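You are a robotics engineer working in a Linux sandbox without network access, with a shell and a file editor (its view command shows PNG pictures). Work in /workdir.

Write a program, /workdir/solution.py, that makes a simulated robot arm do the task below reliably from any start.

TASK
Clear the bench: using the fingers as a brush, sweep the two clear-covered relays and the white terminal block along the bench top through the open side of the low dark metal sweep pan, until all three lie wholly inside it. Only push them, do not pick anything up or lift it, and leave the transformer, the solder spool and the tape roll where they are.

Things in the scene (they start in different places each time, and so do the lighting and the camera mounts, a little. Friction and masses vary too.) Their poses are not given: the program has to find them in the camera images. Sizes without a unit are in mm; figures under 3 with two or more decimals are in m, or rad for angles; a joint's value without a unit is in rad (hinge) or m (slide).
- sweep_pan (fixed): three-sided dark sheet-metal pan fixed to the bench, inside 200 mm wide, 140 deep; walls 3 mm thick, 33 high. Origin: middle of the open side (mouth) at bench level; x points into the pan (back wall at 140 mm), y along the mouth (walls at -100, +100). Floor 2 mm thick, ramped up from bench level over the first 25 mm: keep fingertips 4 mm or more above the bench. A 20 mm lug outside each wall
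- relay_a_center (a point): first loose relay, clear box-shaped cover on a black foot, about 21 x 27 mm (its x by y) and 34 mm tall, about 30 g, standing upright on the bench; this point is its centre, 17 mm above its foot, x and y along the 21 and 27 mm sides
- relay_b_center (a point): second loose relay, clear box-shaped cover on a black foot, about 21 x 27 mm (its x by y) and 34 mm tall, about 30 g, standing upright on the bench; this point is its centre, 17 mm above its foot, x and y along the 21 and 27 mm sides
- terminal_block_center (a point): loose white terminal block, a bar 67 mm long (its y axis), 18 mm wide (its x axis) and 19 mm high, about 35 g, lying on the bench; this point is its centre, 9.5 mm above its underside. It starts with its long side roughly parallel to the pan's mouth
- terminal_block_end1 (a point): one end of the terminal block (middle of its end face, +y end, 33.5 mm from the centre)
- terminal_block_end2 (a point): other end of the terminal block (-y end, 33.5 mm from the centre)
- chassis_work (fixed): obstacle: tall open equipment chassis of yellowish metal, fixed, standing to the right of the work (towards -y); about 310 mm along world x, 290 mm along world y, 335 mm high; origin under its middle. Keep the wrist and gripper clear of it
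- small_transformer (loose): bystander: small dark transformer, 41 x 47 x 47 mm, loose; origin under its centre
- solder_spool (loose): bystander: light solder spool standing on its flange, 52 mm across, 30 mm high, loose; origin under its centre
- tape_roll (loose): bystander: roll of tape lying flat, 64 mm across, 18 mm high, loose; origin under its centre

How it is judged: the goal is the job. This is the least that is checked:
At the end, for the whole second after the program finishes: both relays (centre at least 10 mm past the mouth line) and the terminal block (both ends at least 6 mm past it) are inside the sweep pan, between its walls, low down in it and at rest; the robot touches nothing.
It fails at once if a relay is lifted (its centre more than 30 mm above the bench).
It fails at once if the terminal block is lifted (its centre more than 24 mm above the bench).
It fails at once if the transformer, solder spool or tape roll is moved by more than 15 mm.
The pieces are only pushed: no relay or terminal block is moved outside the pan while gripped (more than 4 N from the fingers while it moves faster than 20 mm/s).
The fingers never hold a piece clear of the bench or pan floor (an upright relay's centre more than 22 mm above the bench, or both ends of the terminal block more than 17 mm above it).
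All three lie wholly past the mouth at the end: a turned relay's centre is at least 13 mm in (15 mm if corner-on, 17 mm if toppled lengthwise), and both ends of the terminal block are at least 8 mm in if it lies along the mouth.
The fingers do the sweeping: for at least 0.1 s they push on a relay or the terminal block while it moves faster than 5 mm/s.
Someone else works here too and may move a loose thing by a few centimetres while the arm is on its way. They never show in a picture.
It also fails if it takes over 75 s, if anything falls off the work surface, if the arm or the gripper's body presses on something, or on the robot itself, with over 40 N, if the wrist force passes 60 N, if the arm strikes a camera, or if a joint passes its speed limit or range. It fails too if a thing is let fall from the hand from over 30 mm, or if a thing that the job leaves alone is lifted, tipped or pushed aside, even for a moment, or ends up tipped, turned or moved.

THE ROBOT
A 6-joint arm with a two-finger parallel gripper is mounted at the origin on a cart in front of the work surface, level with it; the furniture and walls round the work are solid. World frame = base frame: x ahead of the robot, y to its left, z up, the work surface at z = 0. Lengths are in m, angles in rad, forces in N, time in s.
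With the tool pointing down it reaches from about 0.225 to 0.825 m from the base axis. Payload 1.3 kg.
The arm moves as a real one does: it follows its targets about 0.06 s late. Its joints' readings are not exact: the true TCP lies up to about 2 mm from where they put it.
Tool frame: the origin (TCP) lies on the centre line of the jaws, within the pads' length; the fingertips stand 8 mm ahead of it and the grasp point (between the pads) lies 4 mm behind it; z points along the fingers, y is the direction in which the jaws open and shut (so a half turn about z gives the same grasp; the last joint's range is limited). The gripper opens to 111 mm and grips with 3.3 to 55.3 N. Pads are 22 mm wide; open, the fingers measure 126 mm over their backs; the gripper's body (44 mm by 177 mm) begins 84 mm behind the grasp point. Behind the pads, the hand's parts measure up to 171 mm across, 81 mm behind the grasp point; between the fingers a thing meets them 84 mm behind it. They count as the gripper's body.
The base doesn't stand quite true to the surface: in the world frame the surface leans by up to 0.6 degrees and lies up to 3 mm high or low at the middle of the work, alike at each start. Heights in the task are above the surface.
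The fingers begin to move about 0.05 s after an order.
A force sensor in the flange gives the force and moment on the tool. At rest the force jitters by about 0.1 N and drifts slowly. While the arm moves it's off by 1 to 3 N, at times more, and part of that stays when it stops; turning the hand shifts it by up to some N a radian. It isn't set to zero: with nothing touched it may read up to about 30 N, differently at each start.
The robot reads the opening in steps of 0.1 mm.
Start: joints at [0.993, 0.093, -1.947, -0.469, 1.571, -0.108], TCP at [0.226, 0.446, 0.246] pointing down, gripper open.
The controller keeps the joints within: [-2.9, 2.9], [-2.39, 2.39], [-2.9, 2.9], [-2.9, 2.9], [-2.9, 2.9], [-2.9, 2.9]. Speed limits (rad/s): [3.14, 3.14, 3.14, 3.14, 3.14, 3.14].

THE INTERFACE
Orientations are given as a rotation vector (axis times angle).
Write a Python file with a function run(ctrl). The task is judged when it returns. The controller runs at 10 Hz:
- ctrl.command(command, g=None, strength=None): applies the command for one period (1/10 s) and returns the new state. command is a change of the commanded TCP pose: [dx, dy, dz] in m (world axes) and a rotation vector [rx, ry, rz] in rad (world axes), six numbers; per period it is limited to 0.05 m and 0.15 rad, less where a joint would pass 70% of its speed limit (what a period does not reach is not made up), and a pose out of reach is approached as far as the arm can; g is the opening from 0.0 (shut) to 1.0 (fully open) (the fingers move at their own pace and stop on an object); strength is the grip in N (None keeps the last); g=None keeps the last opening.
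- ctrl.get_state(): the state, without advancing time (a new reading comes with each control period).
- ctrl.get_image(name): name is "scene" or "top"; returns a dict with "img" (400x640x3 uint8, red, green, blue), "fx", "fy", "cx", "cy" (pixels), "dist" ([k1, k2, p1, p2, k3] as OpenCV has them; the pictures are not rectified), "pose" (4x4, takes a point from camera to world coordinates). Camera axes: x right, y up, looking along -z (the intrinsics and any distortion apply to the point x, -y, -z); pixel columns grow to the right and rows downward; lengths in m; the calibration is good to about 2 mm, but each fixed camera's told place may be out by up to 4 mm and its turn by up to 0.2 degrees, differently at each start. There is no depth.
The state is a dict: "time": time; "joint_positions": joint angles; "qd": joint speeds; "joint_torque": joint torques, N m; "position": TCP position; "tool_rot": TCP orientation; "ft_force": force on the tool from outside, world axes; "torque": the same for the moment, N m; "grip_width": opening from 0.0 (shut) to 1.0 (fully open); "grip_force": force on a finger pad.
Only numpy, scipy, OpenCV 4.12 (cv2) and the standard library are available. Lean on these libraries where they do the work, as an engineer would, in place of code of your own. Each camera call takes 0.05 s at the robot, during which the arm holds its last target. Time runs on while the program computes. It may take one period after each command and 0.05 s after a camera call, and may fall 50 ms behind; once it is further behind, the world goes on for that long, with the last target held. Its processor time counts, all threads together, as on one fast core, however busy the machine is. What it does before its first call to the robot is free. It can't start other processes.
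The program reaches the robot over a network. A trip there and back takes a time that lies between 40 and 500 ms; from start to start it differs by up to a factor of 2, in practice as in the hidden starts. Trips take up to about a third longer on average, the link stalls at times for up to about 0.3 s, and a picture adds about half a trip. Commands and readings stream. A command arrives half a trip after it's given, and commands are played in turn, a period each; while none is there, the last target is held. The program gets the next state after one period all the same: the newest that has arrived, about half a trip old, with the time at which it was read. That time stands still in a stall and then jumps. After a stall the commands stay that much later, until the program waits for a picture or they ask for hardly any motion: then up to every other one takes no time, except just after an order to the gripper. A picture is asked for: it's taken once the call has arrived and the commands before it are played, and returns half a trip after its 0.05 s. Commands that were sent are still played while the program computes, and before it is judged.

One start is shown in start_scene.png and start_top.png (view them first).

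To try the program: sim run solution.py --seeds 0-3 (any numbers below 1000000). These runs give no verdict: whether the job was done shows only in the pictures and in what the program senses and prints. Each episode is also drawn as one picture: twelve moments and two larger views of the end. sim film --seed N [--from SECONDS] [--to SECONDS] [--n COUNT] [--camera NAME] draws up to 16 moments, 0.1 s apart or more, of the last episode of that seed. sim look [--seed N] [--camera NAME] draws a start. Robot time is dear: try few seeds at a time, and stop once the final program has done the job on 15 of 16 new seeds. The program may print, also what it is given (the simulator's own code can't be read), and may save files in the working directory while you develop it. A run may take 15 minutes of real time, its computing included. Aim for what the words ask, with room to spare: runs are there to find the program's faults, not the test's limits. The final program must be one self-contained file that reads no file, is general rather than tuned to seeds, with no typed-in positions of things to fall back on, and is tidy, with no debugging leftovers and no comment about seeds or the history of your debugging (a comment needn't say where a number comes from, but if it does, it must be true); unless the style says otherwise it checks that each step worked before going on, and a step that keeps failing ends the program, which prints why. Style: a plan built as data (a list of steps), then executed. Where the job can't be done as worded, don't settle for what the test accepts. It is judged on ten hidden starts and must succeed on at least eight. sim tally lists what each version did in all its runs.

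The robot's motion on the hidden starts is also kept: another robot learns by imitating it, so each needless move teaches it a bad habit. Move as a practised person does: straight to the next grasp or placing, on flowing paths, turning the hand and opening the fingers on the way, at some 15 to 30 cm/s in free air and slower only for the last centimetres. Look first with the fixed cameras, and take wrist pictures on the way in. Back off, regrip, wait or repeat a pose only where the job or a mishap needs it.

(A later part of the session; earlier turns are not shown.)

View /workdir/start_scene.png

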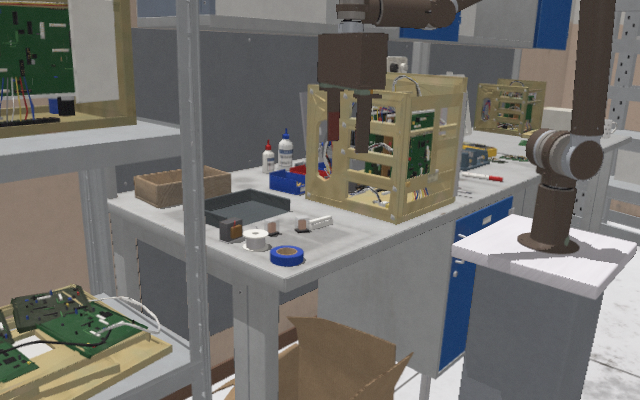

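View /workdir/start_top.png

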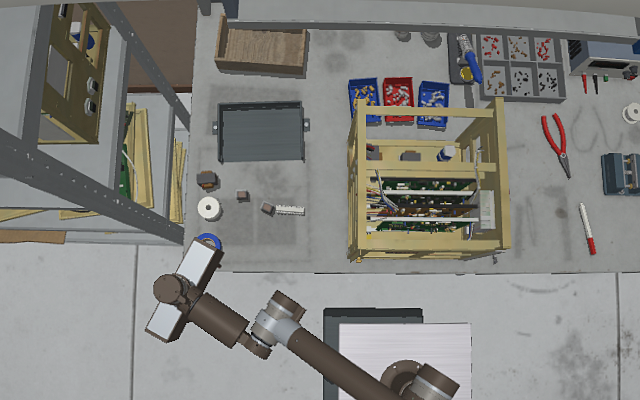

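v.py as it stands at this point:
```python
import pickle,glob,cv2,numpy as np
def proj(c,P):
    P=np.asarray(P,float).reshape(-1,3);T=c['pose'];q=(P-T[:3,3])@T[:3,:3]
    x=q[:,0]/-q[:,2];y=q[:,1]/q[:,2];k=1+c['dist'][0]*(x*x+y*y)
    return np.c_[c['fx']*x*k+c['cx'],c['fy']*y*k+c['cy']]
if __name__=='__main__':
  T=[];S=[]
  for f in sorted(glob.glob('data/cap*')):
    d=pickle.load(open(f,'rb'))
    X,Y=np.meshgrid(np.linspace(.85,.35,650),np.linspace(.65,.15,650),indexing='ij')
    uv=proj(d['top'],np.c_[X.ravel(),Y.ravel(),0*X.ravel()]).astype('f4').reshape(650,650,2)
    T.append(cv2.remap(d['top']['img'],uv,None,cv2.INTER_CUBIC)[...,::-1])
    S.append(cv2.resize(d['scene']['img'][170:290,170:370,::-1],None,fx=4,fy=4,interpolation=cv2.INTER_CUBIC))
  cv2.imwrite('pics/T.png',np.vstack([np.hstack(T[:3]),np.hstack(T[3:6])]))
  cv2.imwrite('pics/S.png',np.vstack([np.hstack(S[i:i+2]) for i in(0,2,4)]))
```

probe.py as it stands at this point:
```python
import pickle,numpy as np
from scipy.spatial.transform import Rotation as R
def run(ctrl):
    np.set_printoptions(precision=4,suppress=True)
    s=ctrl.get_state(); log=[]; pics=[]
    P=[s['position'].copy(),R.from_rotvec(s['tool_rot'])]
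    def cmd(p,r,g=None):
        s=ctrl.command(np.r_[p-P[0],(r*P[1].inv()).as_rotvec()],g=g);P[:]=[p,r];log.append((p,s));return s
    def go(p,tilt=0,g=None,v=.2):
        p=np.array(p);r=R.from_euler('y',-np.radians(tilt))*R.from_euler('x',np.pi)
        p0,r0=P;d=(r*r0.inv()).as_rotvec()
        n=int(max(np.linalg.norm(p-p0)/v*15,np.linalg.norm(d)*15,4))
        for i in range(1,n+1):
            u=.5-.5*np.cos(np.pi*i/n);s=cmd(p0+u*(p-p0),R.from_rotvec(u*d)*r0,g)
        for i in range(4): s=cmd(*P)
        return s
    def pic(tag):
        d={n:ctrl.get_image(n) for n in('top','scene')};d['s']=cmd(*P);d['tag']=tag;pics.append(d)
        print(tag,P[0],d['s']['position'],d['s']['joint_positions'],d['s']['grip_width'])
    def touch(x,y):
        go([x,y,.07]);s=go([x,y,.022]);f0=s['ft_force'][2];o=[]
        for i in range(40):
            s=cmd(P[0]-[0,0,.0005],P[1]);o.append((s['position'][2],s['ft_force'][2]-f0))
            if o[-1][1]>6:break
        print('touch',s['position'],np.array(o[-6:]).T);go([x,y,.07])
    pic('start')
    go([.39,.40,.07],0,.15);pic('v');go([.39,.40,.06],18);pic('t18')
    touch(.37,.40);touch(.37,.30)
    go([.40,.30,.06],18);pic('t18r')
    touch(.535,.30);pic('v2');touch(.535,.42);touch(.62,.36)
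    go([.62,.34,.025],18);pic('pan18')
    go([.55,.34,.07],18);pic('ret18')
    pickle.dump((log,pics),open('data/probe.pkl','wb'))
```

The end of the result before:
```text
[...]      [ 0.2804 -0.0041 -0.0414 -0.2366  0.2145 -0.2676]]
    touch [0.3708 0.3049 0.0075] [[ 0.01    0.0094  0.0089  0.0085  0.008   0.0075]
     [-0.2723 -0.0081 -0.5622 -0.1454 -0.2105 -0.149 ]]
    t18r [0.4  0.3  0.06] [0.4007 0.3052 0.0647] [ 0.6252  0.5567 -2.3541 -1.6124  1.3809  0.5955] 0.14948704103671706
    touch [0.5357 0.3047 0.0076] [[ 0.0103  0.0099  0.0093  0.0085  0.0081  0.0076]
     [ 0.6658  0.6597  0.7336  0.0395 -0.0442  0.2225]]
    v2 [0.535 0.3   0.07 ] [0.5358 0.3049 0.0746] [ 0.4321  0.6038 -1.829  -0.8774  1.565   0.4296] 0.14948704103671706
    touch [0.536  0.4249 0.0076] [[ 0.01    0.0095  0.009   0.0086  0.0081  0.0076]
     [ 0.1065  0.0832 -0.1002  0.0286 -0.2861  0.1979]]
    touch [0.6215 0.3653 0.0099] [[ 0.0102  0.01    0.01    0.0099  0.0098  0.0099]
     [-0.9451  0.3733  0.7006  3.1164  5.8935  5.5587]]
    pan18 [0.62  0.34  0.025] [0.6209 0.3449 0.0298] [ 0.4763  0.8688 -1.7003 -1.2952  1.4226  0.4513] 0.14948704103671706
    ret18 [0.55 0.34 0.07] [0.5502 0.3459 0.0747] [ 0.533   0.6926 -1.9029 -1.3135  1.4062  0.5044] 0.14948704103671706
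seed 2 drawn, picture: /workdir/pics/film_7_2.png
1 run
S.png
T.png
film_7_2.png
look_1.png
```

```bash
cd /workdir; cat > v2.py <<'E'
import pickle,cv2,numpy as np
np.set_printoptions(precision=4,suppress=True,linewidth=150)
log,pics=pickle.load(open('data/probe.pkl','rb'))
for p,s in log[:30]:print(round(s['time'],2),p,s['position'],s['ft_force'],round(s['grip_width'],2))
T=[cv2.resize(d['top']['img'][60:400,140:460,::-1],None,fx=1.5,fy=1.5,interpolation=cv2.INTER_CUBIC) for d in pics]
S=[cv2.resize(d['scene']['img'][0:340,180:500,::-1],None,fx=1.5,fy=1.5,interpolation=cv2.INTER_CUBIC) for d in pics]
T.append(T[0]*0);S.append(T[-1])
cv2.imwrite('pics/T.png',np.vstack([np.hstack(T[:4]),np.hstack(T[4:8])]))
cv2.imwrite('pics/S.png',np.vstack([np.hstack(S[:4]),np.hstack(S[4:8])]))
E
python3 v2.py
```

View /workdir/pics/T.png

View /workdir/pics/S.png

```text
0.48 [0.2255 0.4411 0.2418] [0.2255 0.441  0.2418] [ -0.5009  -5.434  -21.2352] 1.0
0.57 [0.2267 0.4407 0.2405] [0.2255 0.441  0.2419] [ -0.6043  -5.2503 -20.9393] 1.0
0.68 [0.2304 0.4398 0.2367] [0.2255 0.4411 0.2419] [ -0.4212  -5.3336 -21.0632] 0.98
0.78 [0.2365 0.4383 0.2303] [0.2267 0.4429 0.2434] [ -0.7539  -6.1824 -20.7628] 0.87
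0.88 [0.2447 0.4363 0.2217] [0.2301 0.4455 0.2428] [  0.167   -5.7731 -19.4307] 0.72
0.97 [0.2548 0.4337 0.2112] [0.2362 0.4435 0.2348] [ -0.8654  -5.3203 -18.9722] 0.58
1.07 [0.2666 0.4308 0.1989] [0.2468 0.4406 0.2255] [ -1.0857  -6.5511 -20.15  ] 0.44
1.18 [0.2796 0.4275 0.1853] [0.2574 0.4385 0.2132] [ -2.3122  -6.9255 -21.5718] 0.29
1.27 [0.2934 0.4241 0.1708] [0.2678 0.4364 0.2016] [ -2.0733  -7.5734 -19.7314] 0.18
1.38 [0.3077 0.4205 0.1559] [0.2822 0.4331 0.1865] [ -1.227   -6.9126 -22.8385] 0.15
1.48 [0.322 0.417 0.141] [0.2952 0.4299 0.173 ] [ -0.6008  -6.1386 -23.1004] 0.15
1.57 [0.3359 0.4135 0.1265] [0.3098 0.4263 0.1581] [ -2.1477  -5.3317 -20.6068] 0.15
1.68 [0.3489 0.4103 0.113 ] [0.3254 0.4224 0.142 ] [ -1.6764  -7.0489 -22.0229] 0.15
1.77 [0.3606 0.4073 0.1007] [0.3379 0.4191 0.1289] [ -1.9537  -7.1125 -21.3104] 0.15
1.88 [0.3708 0.4048 0.0901] [0.35   0.4146 0.1144] [ -2.3612  -7.5554 -19.9514] 0.15
1.98 [0.379  0.4028 0.0815] [0.3606 0.4095 0.1009] [ -3.6858  -6.056  -22.4853] 0.15
2.08 [0.385  0.4012 0.0752] [0.3721 0.4048 0.0896] [ -2.2407  -6.8047 -21.3921] 0.15
2.18 [0.3888 0.4003 0.0713] [0.3808 0.4017 0.082 ] [ -2.2158  -5.3819 -21.1973] 0.15
2.27 [0.39 0.4  0.07] [0.3846 0.402  0.0771] [ -2.3801  -7.2293 -21.3084] 0.15
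2.38 [0.39 0.4  0.07] [0.39   0.4013 0.0747] [ -3.5879  -7.2216 -21.2645] 0.15
2.48 [0.39 0.4  0.07] [0.3907 0.4028 0.0743] [ -3.1065  -6.9791 -21.4767] 0.15
2.58 [0.39 0.4  0.07] [0.3905 0.4042 0.0746] [ -2.8622  -6.708  -20.8868] 0.15
2.67 [0.39 0.4  0.07] [0.3907 0.4044 0.0747] [ -3.0925  -7.0349 -21.3665] 0.15
3.23 [0.39 0.4  0.07] [0.3909 0.4048 0.0746] [ -2.7487  -7.4044 -21.1145] 0.15
3.32 [0.39   0.4    0.0685] [0.3906 0.4051 0.0746] [ -2.7507  -7.2468 -20.8444] 0.15
3.42 [0.39  0.4   0.065] [0.3945 0.4067 0.0768] [ -2.4472  -6.745  -20.4558] 0.15
3.52 [0.39   0.4    0.0615] [0.3978 0.4071 0.0766] [ -0.9466  -6.9879 -19.6771] 0.15
3.62 [0.39 0.4  0.06] [0.3937 0.4096 0.0712] [ -2.5461  -8.5494 -21.0488] 0.15
3.72 [0.39 0.4  0.06] [0.3888 0.4117 0.0668] [ -3.7732  -8.118  -21.7595] 0.15
3.83 [0.39 0.4  0.06] [0.3883 0.4122 0.066 ] [ -3.1777  -6.8985 -21.2803] 0.15
```

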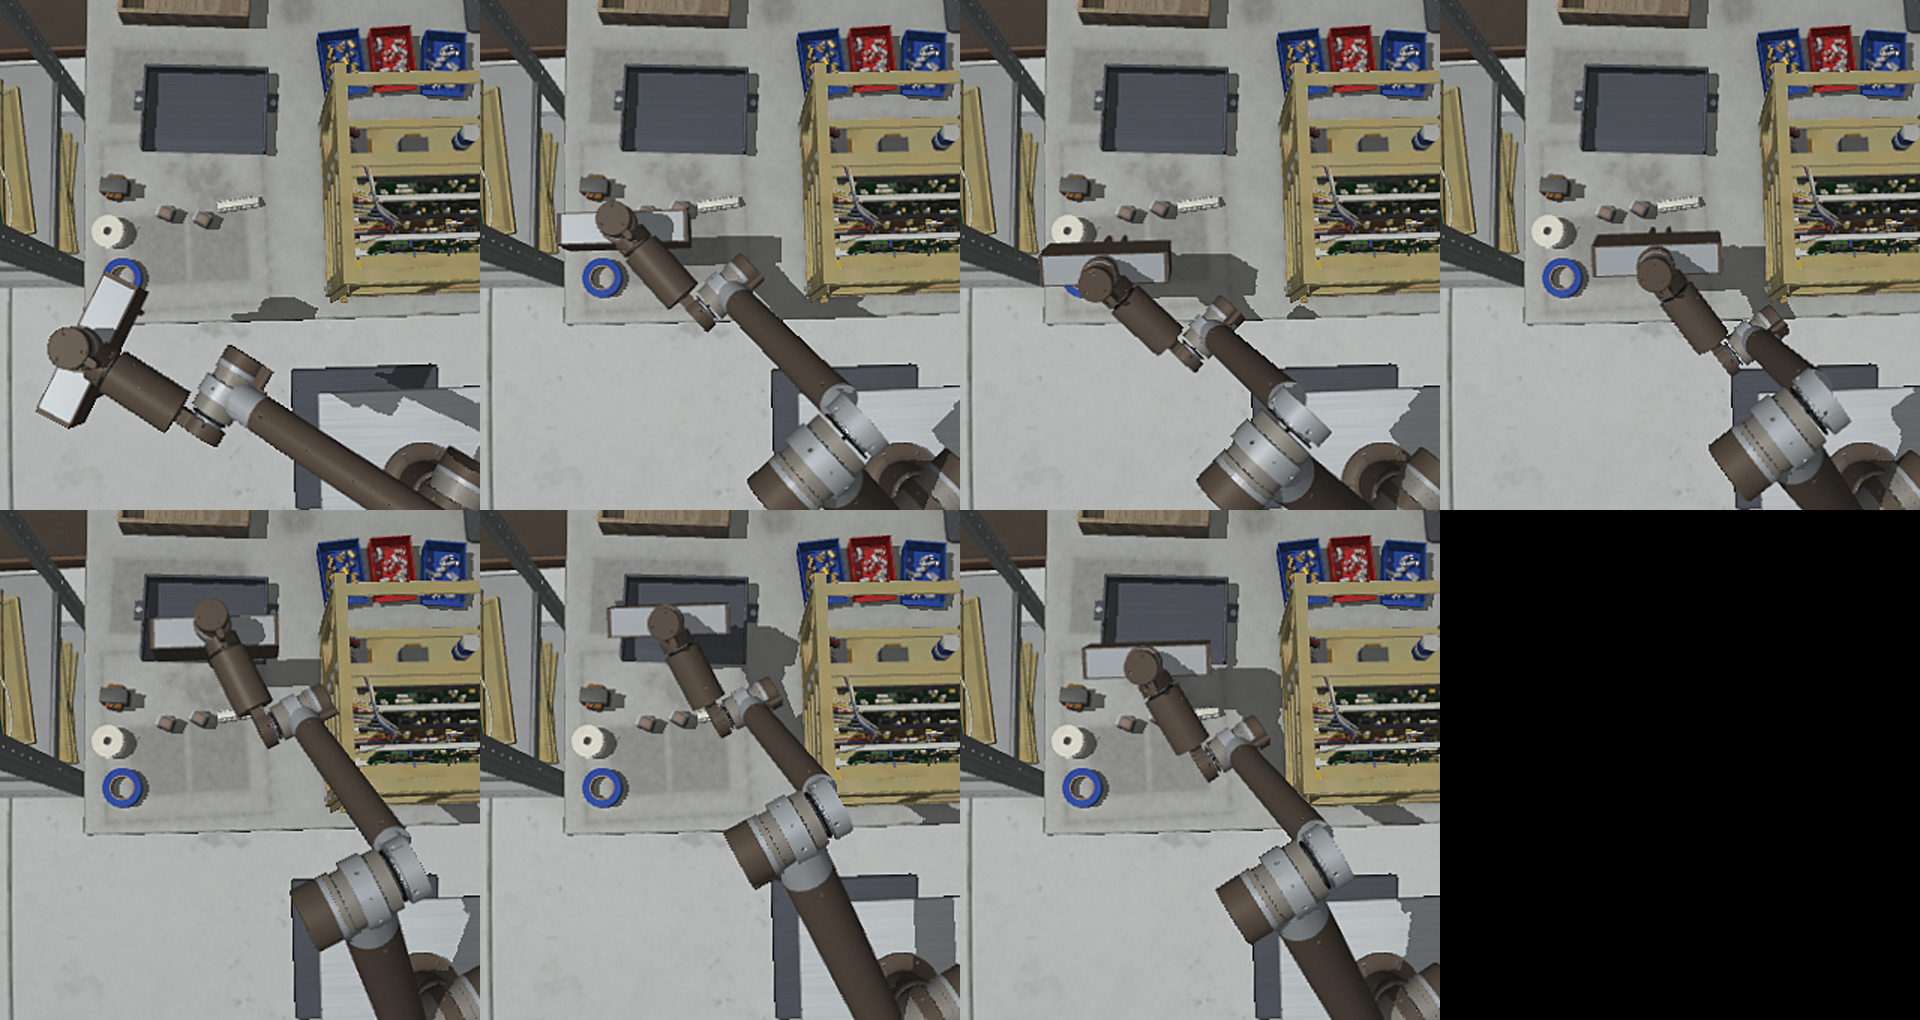

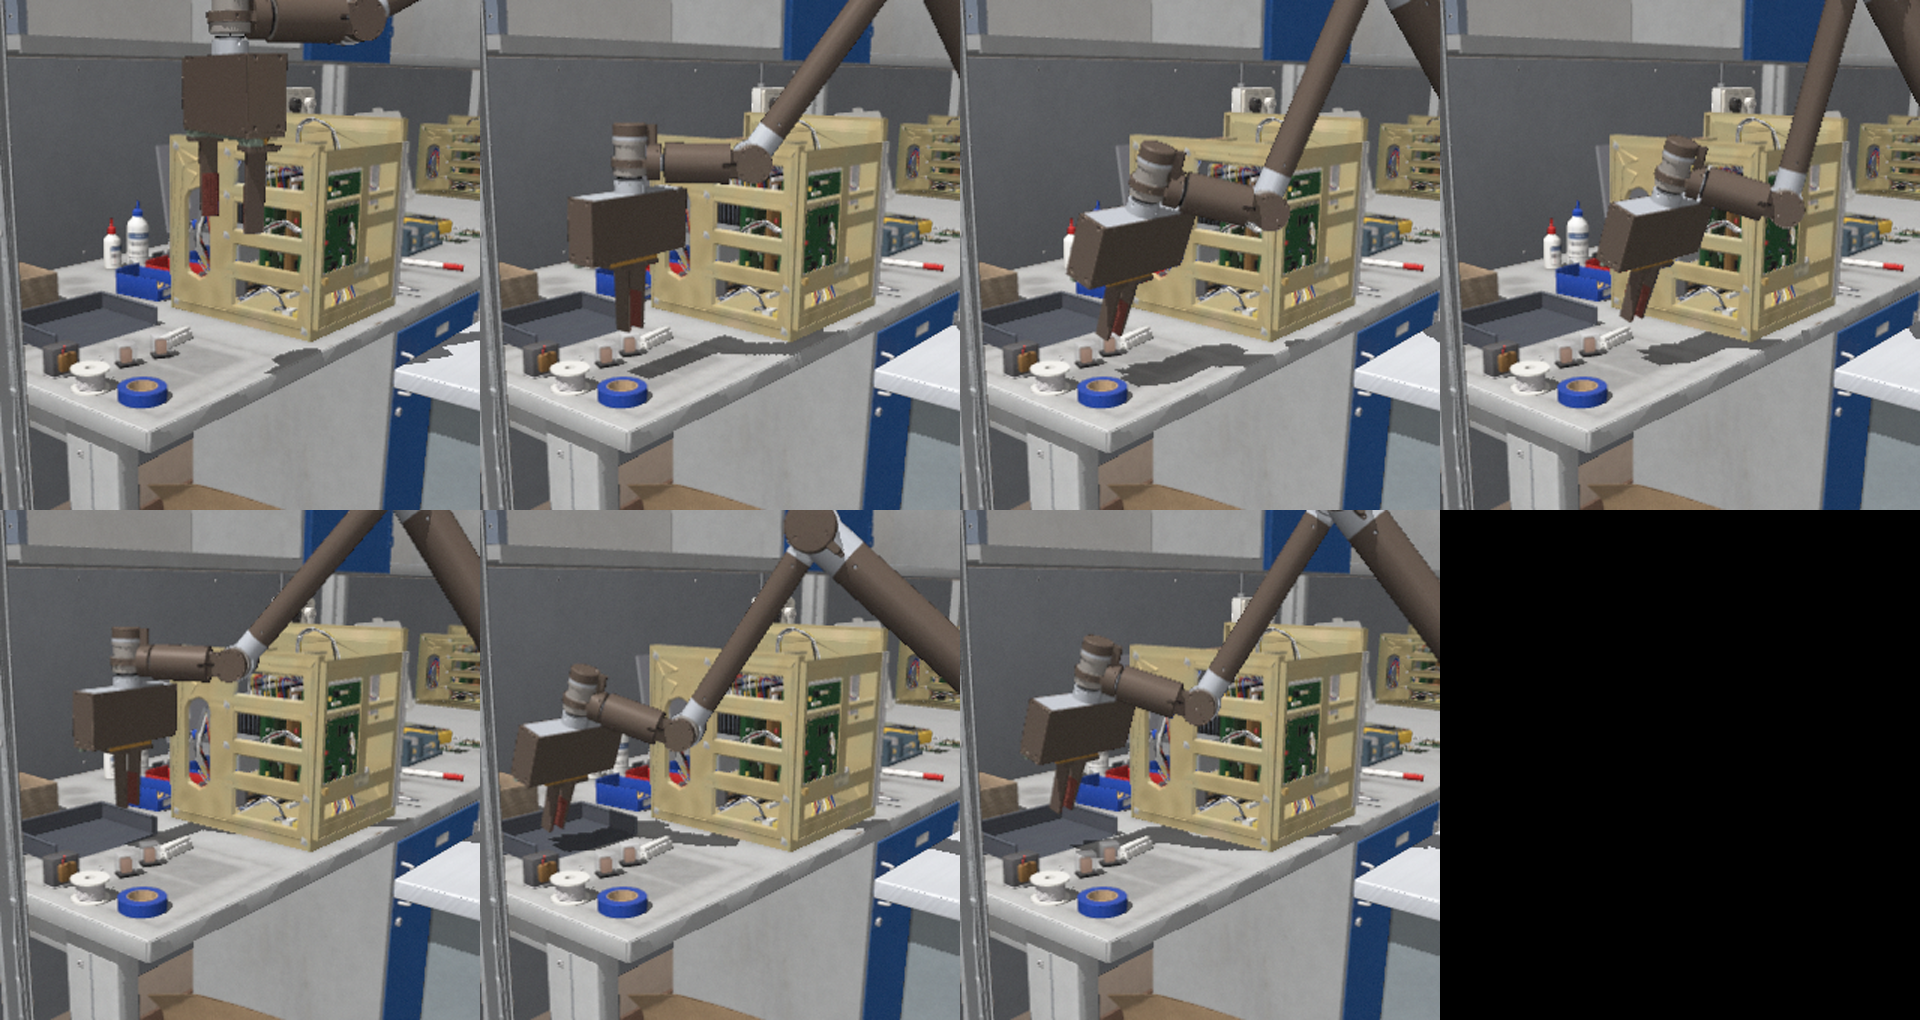

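```bash
cd /workdir; cat > fk.py <<'E'
import pickle,cv2,numpy as np,glob
from scipy.spatial.transform import Rotation as R
from scipy.optimize import least_squares
from v import proj
np.set_printoptions(precision=4,suppress=True,linewidth=150)
log,pics=pickle.load(open('data/probe.pkl','rb'))
def chain(q,a):
    h,l1,l2,d4,d5,d6=a
    r=R.from_euler('z',q[0]);p=np.array([0,0,h]);o=[p]
    r=r*R.from_euler('y',q[1]);p=p+r.apply([0,0,l1]);o.append(p)
    r=r*R.from_euler('y',-q[2]);p=p+r.apply([0,0,l2]);o.append(p)
    p=p+r.apply([0,d4,0]);o.append(p)
    r=r*R.from_euler('y',q[3]);p=p+r.apply([0,0,d5]);o.append(p)
    return o,r
def f(a):
    e=[]
    for _,s in log[::4]:
        o,r=chain(s['joint_positions'],a);e.append(o[-1]+R.from_rotvec(s['tool_rot']).apply([0,0,a[5]])-s['position'])
    return np.ravel(e)
s=least_squares(f,[.15,.4,.4,.05,.15,.25]);a=s.x
if __name__=='__main__':
  print(a,np.abs(s.fun).max())
  out=[]
  for i in(0,3,4,5):
    d=pics[i];o,r=chain(d['s']['joint_positions'],a);print(np.array(o))
    for n in('top','scene'):
        im=cv2.resize(d[n]['img'][:,140:540,::-1],None,fx=2,fy=2,interpolation=cv2.INTER_CUBIC)
        y=r.apply([0,1,0])
        for P,c in((o+[d['s']['position']],(0,0,255)),([o[2]-k*y for k in(.02,.04,.06)],(0,255,0)),([[x,yy,z] for x in(.32,.62) for yy in(.16,.18) for z in(0,.3)],(255,0,255))):
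          for u in proj(d[n],P):cv2.circle(im,(int((u[0]-140)*2+1),int(u[1]*2+1)),3,c,-1)
        out.append(im)
  cv2.imwrite('pics/T.png',np.vstack([np.hstack(out[0:2]),np.hstack(out[6:8])]))
  T=[]
  for fn in sorted(glob.glob('data/cap*')):
    d=pickle.load(open(fn,'rb'))
    X,Y=np.meshgrid(np.linspace(.75,.25,500),np.linspace(.65,.05,600),indexing='ij')
    uv=proj(d['top'],np.c_[X.ravel(),Y.ravel(),0*X.ravel()]).astype('f4').reshape(500,600,2)
    T.append(cv2.remap(d['top']['img'],uv,None,cv2.INTER_CUBIC)[...,::-1])
  cv2.imwrite('pics/S.png',np.vstack([np.hstack(T[:3]),np.hstack(T[3:6])]))
E
python3 fk.py
```

View /workdir/pics/T.png

View /workdir/pics/S.png

```text
[0.206  0.4106 0.3373 0.0537 0.1582 0.2158] 5.3570925473422903e-11
[[0.     0.     0.206 ]
 [0.0208 0.0318 0.6149]
 [0.1851 0.2826 0.4603]
 [0.1402 0.312  0.4603]
 [0.2269 0.4443 0.4577]]
[[0.     0.     0.206 ]
 [0.1759 0.127  0.5546]
 [0.2385 0.1721 0.2263]
 [0.207  0.2157 0.2263]
 [0.3306 0.3049 0.2688]]
[[0.     0.     0.206 ]
 [0.2117 0.0976 0.544 ]
 [0.4111 0.1896 0.288 ]
 [0.3886 0.2384 0.288 ]
 [0.5322 0.3046 0.2904]]
[[0.     0.     0.206 ]
 [0.2786 0.1437 0.4712]
 [0.441  0.2275 0.1876]
 [0.4164 0.2753 0.1876]
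 [0.5508 0.3446 0.2339]]
```

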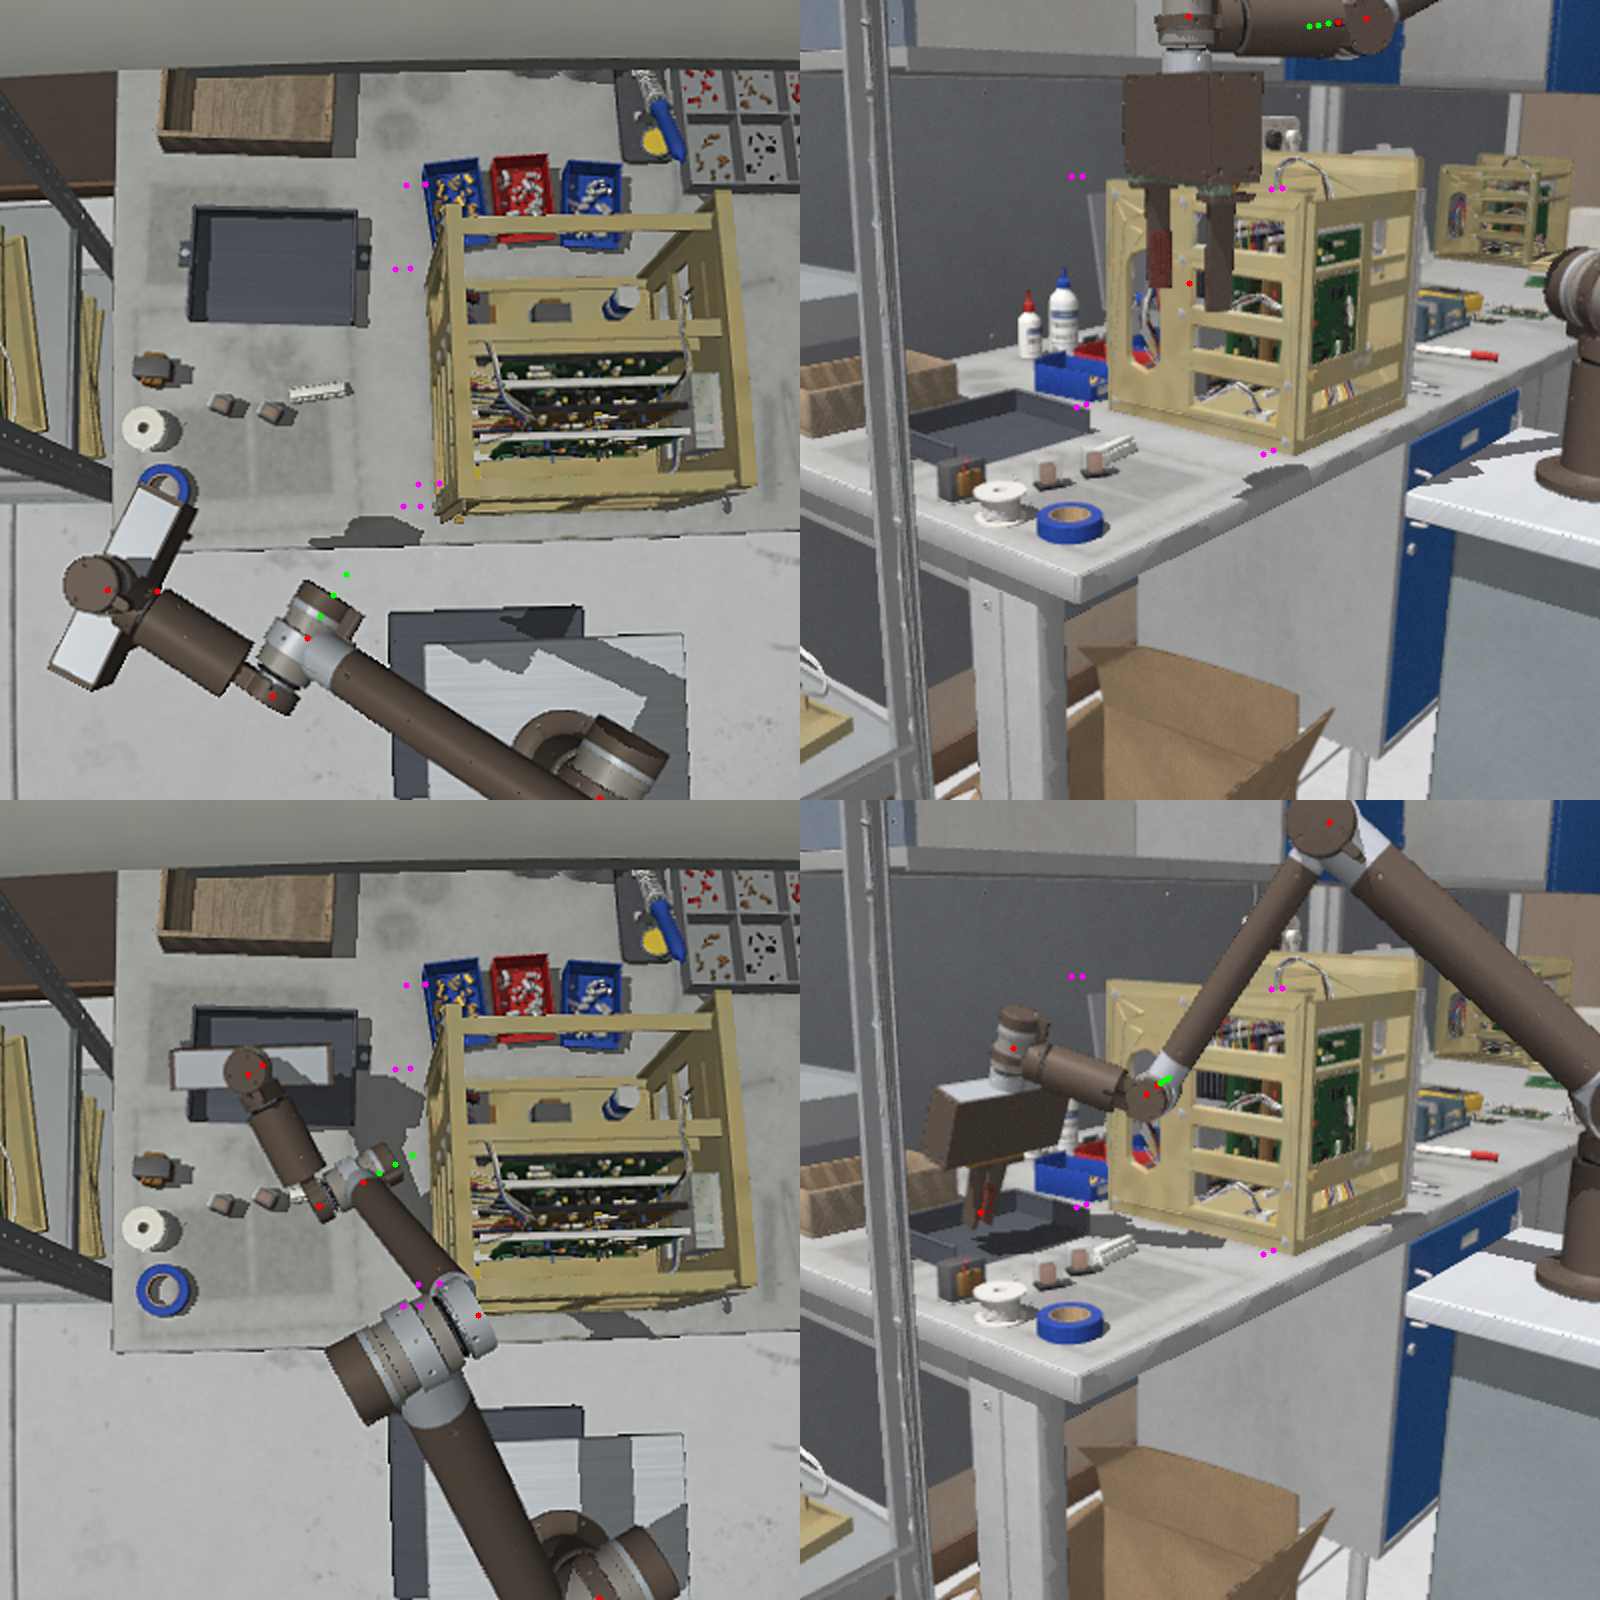

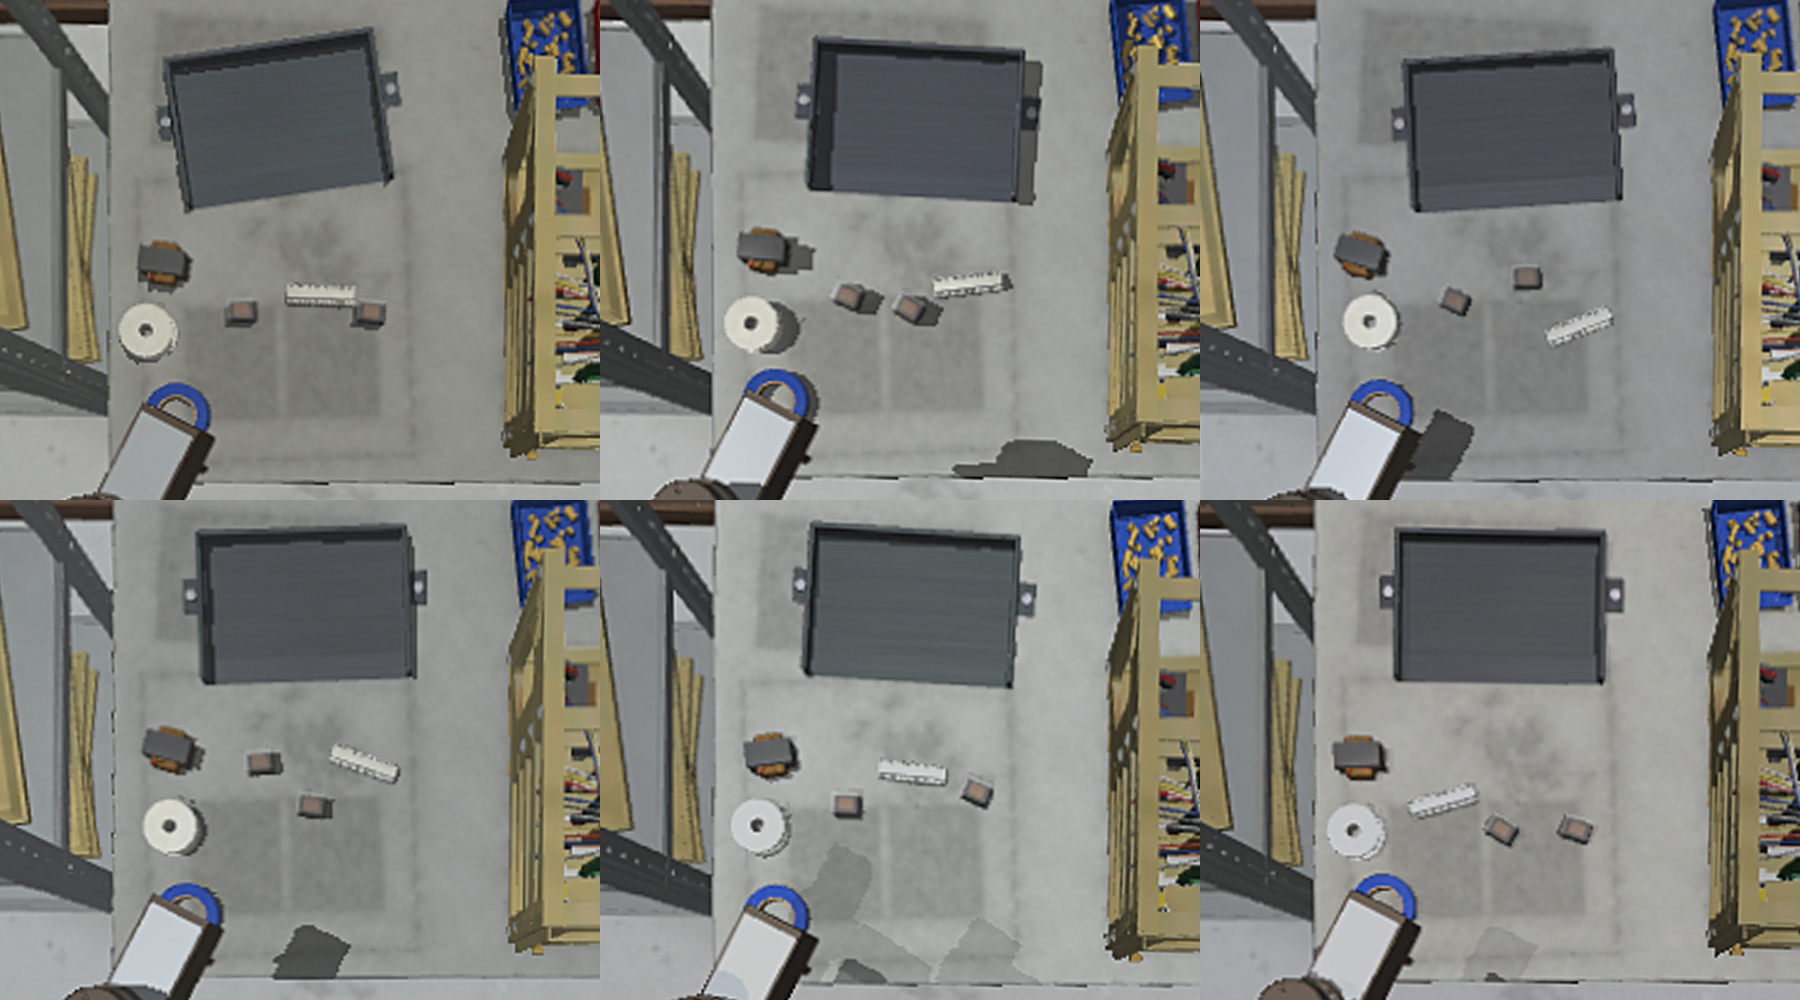

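```bash
cd /workdir; python3 - <<'E'
s=open('probe.py').read()
a=s.index("    pic('start')")
s=s[:a].replace("go([x,y,.022])","go([x,y,.007])").replace("range(40)","range(24)")+"""    go([.37,.40,.07],0,0);touch(.37,.40);touch(.36,.335);touch(.535,.335);touch(.535,.41)
"""
open('probe2.py','w').write(s)
E
sim run probe2.py --seeds 5
python3 - <<'E'
import pickle,cv2,numpy as np,glob
from scipy.spatial.transform import Rotation as R
from v import proj
log,pics=pickle.load(open('data/probe.pkl','rb'))
s0=R.from_rotvec(log[0][1]['tool_rot']);print(s0.as_euler('xyz',degrees=True))
for d in pics:print(d['tag'],R.from_rotvec(d['s']['tool_rot']).as_euler('xyz',degrees=True))
z=lambda im,u,v,h:cv2.resize(im[v-h:v+h,u-h:u+h,::-1],(640,640),interpolation=cv2.INTER_NEAREST)
c=[pickle.load(open(f,'rb')) for f in sorted(glob.glob('data/cap*'))]
cv2.imwrite('pics/T.png',np.vstack([np.hstack([z(pics[0]['top']['img'],285,200,40),z(c[0]['top']['img'],285,200,40),z(pics[4]['top']['img'],350,200,40)]),np.hstack([z(pics[0]['top']['img'],200,295,64),z(pics[5]['top']['img'],260,140,64),z(pics[0]['top']['img'],215,210,40)])]))
E
```

View /workdir/pics/T.png

```text
seed 5: ran (20.12 s)
  peaks (forces smoothed over 0.04 s; joint_speed as a share of its limit): {'wrist_N': 14.45, 'joint_speed': 0.25}
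  printed:
    touch [0.3708 0.4048 0.0063] [[0.008  0.0076 0.0071 0.0066 0.0064 0.0063]
     [0.4408 0.6671 0.4428 0.3197 3.5569 6.0627]]
    touch [0.3608 0.3399 0.0061] [[0.0076 0.0072 0.0066 0.0062 0.0061 0.0061]
     [0.1542 0.0895 0.1905 1.0832 5.248  8.5365]]
    touch [0.5358 0.3399 0.0072] [[0.0089 0.0082 0.0076 0.0073 0.0072 0.0072]
     [0.1379 0.2981 0.5454 1.367  5.0677 7.5526]]
    touch [0.536  0.4148 0.0073] [[0.0084 0.0074 0.0075 0.0074 0.0074 0.0073]
     [0.4355 0.5444 0.3892 4.1583 5.5611 7.701 ]]
seed 5 drawn, picture: /workdir/pics/film_8_5.png
1 run
[179.93758662   0.95455022  62.93650487]
start [179.93758662   0.95455022  62.93650487]
v [-1.79769779e+02 -8.02249894e-01  4.53775671e-02]
t18 [-1.79973883e+02 -1.89415001e+01  1.67369059e-01]
t18r [-179.97559578  -18.95128103    0.20220816]
v2 [-1.79933237e+02 -9.42548348e-01  1.42835941e-01]
pan18 [-1.79969227e+02 -1.89565014e+01  1.57959918e-01]
ret18 [-179.99455778  -18.97722319    0.26646466]
```

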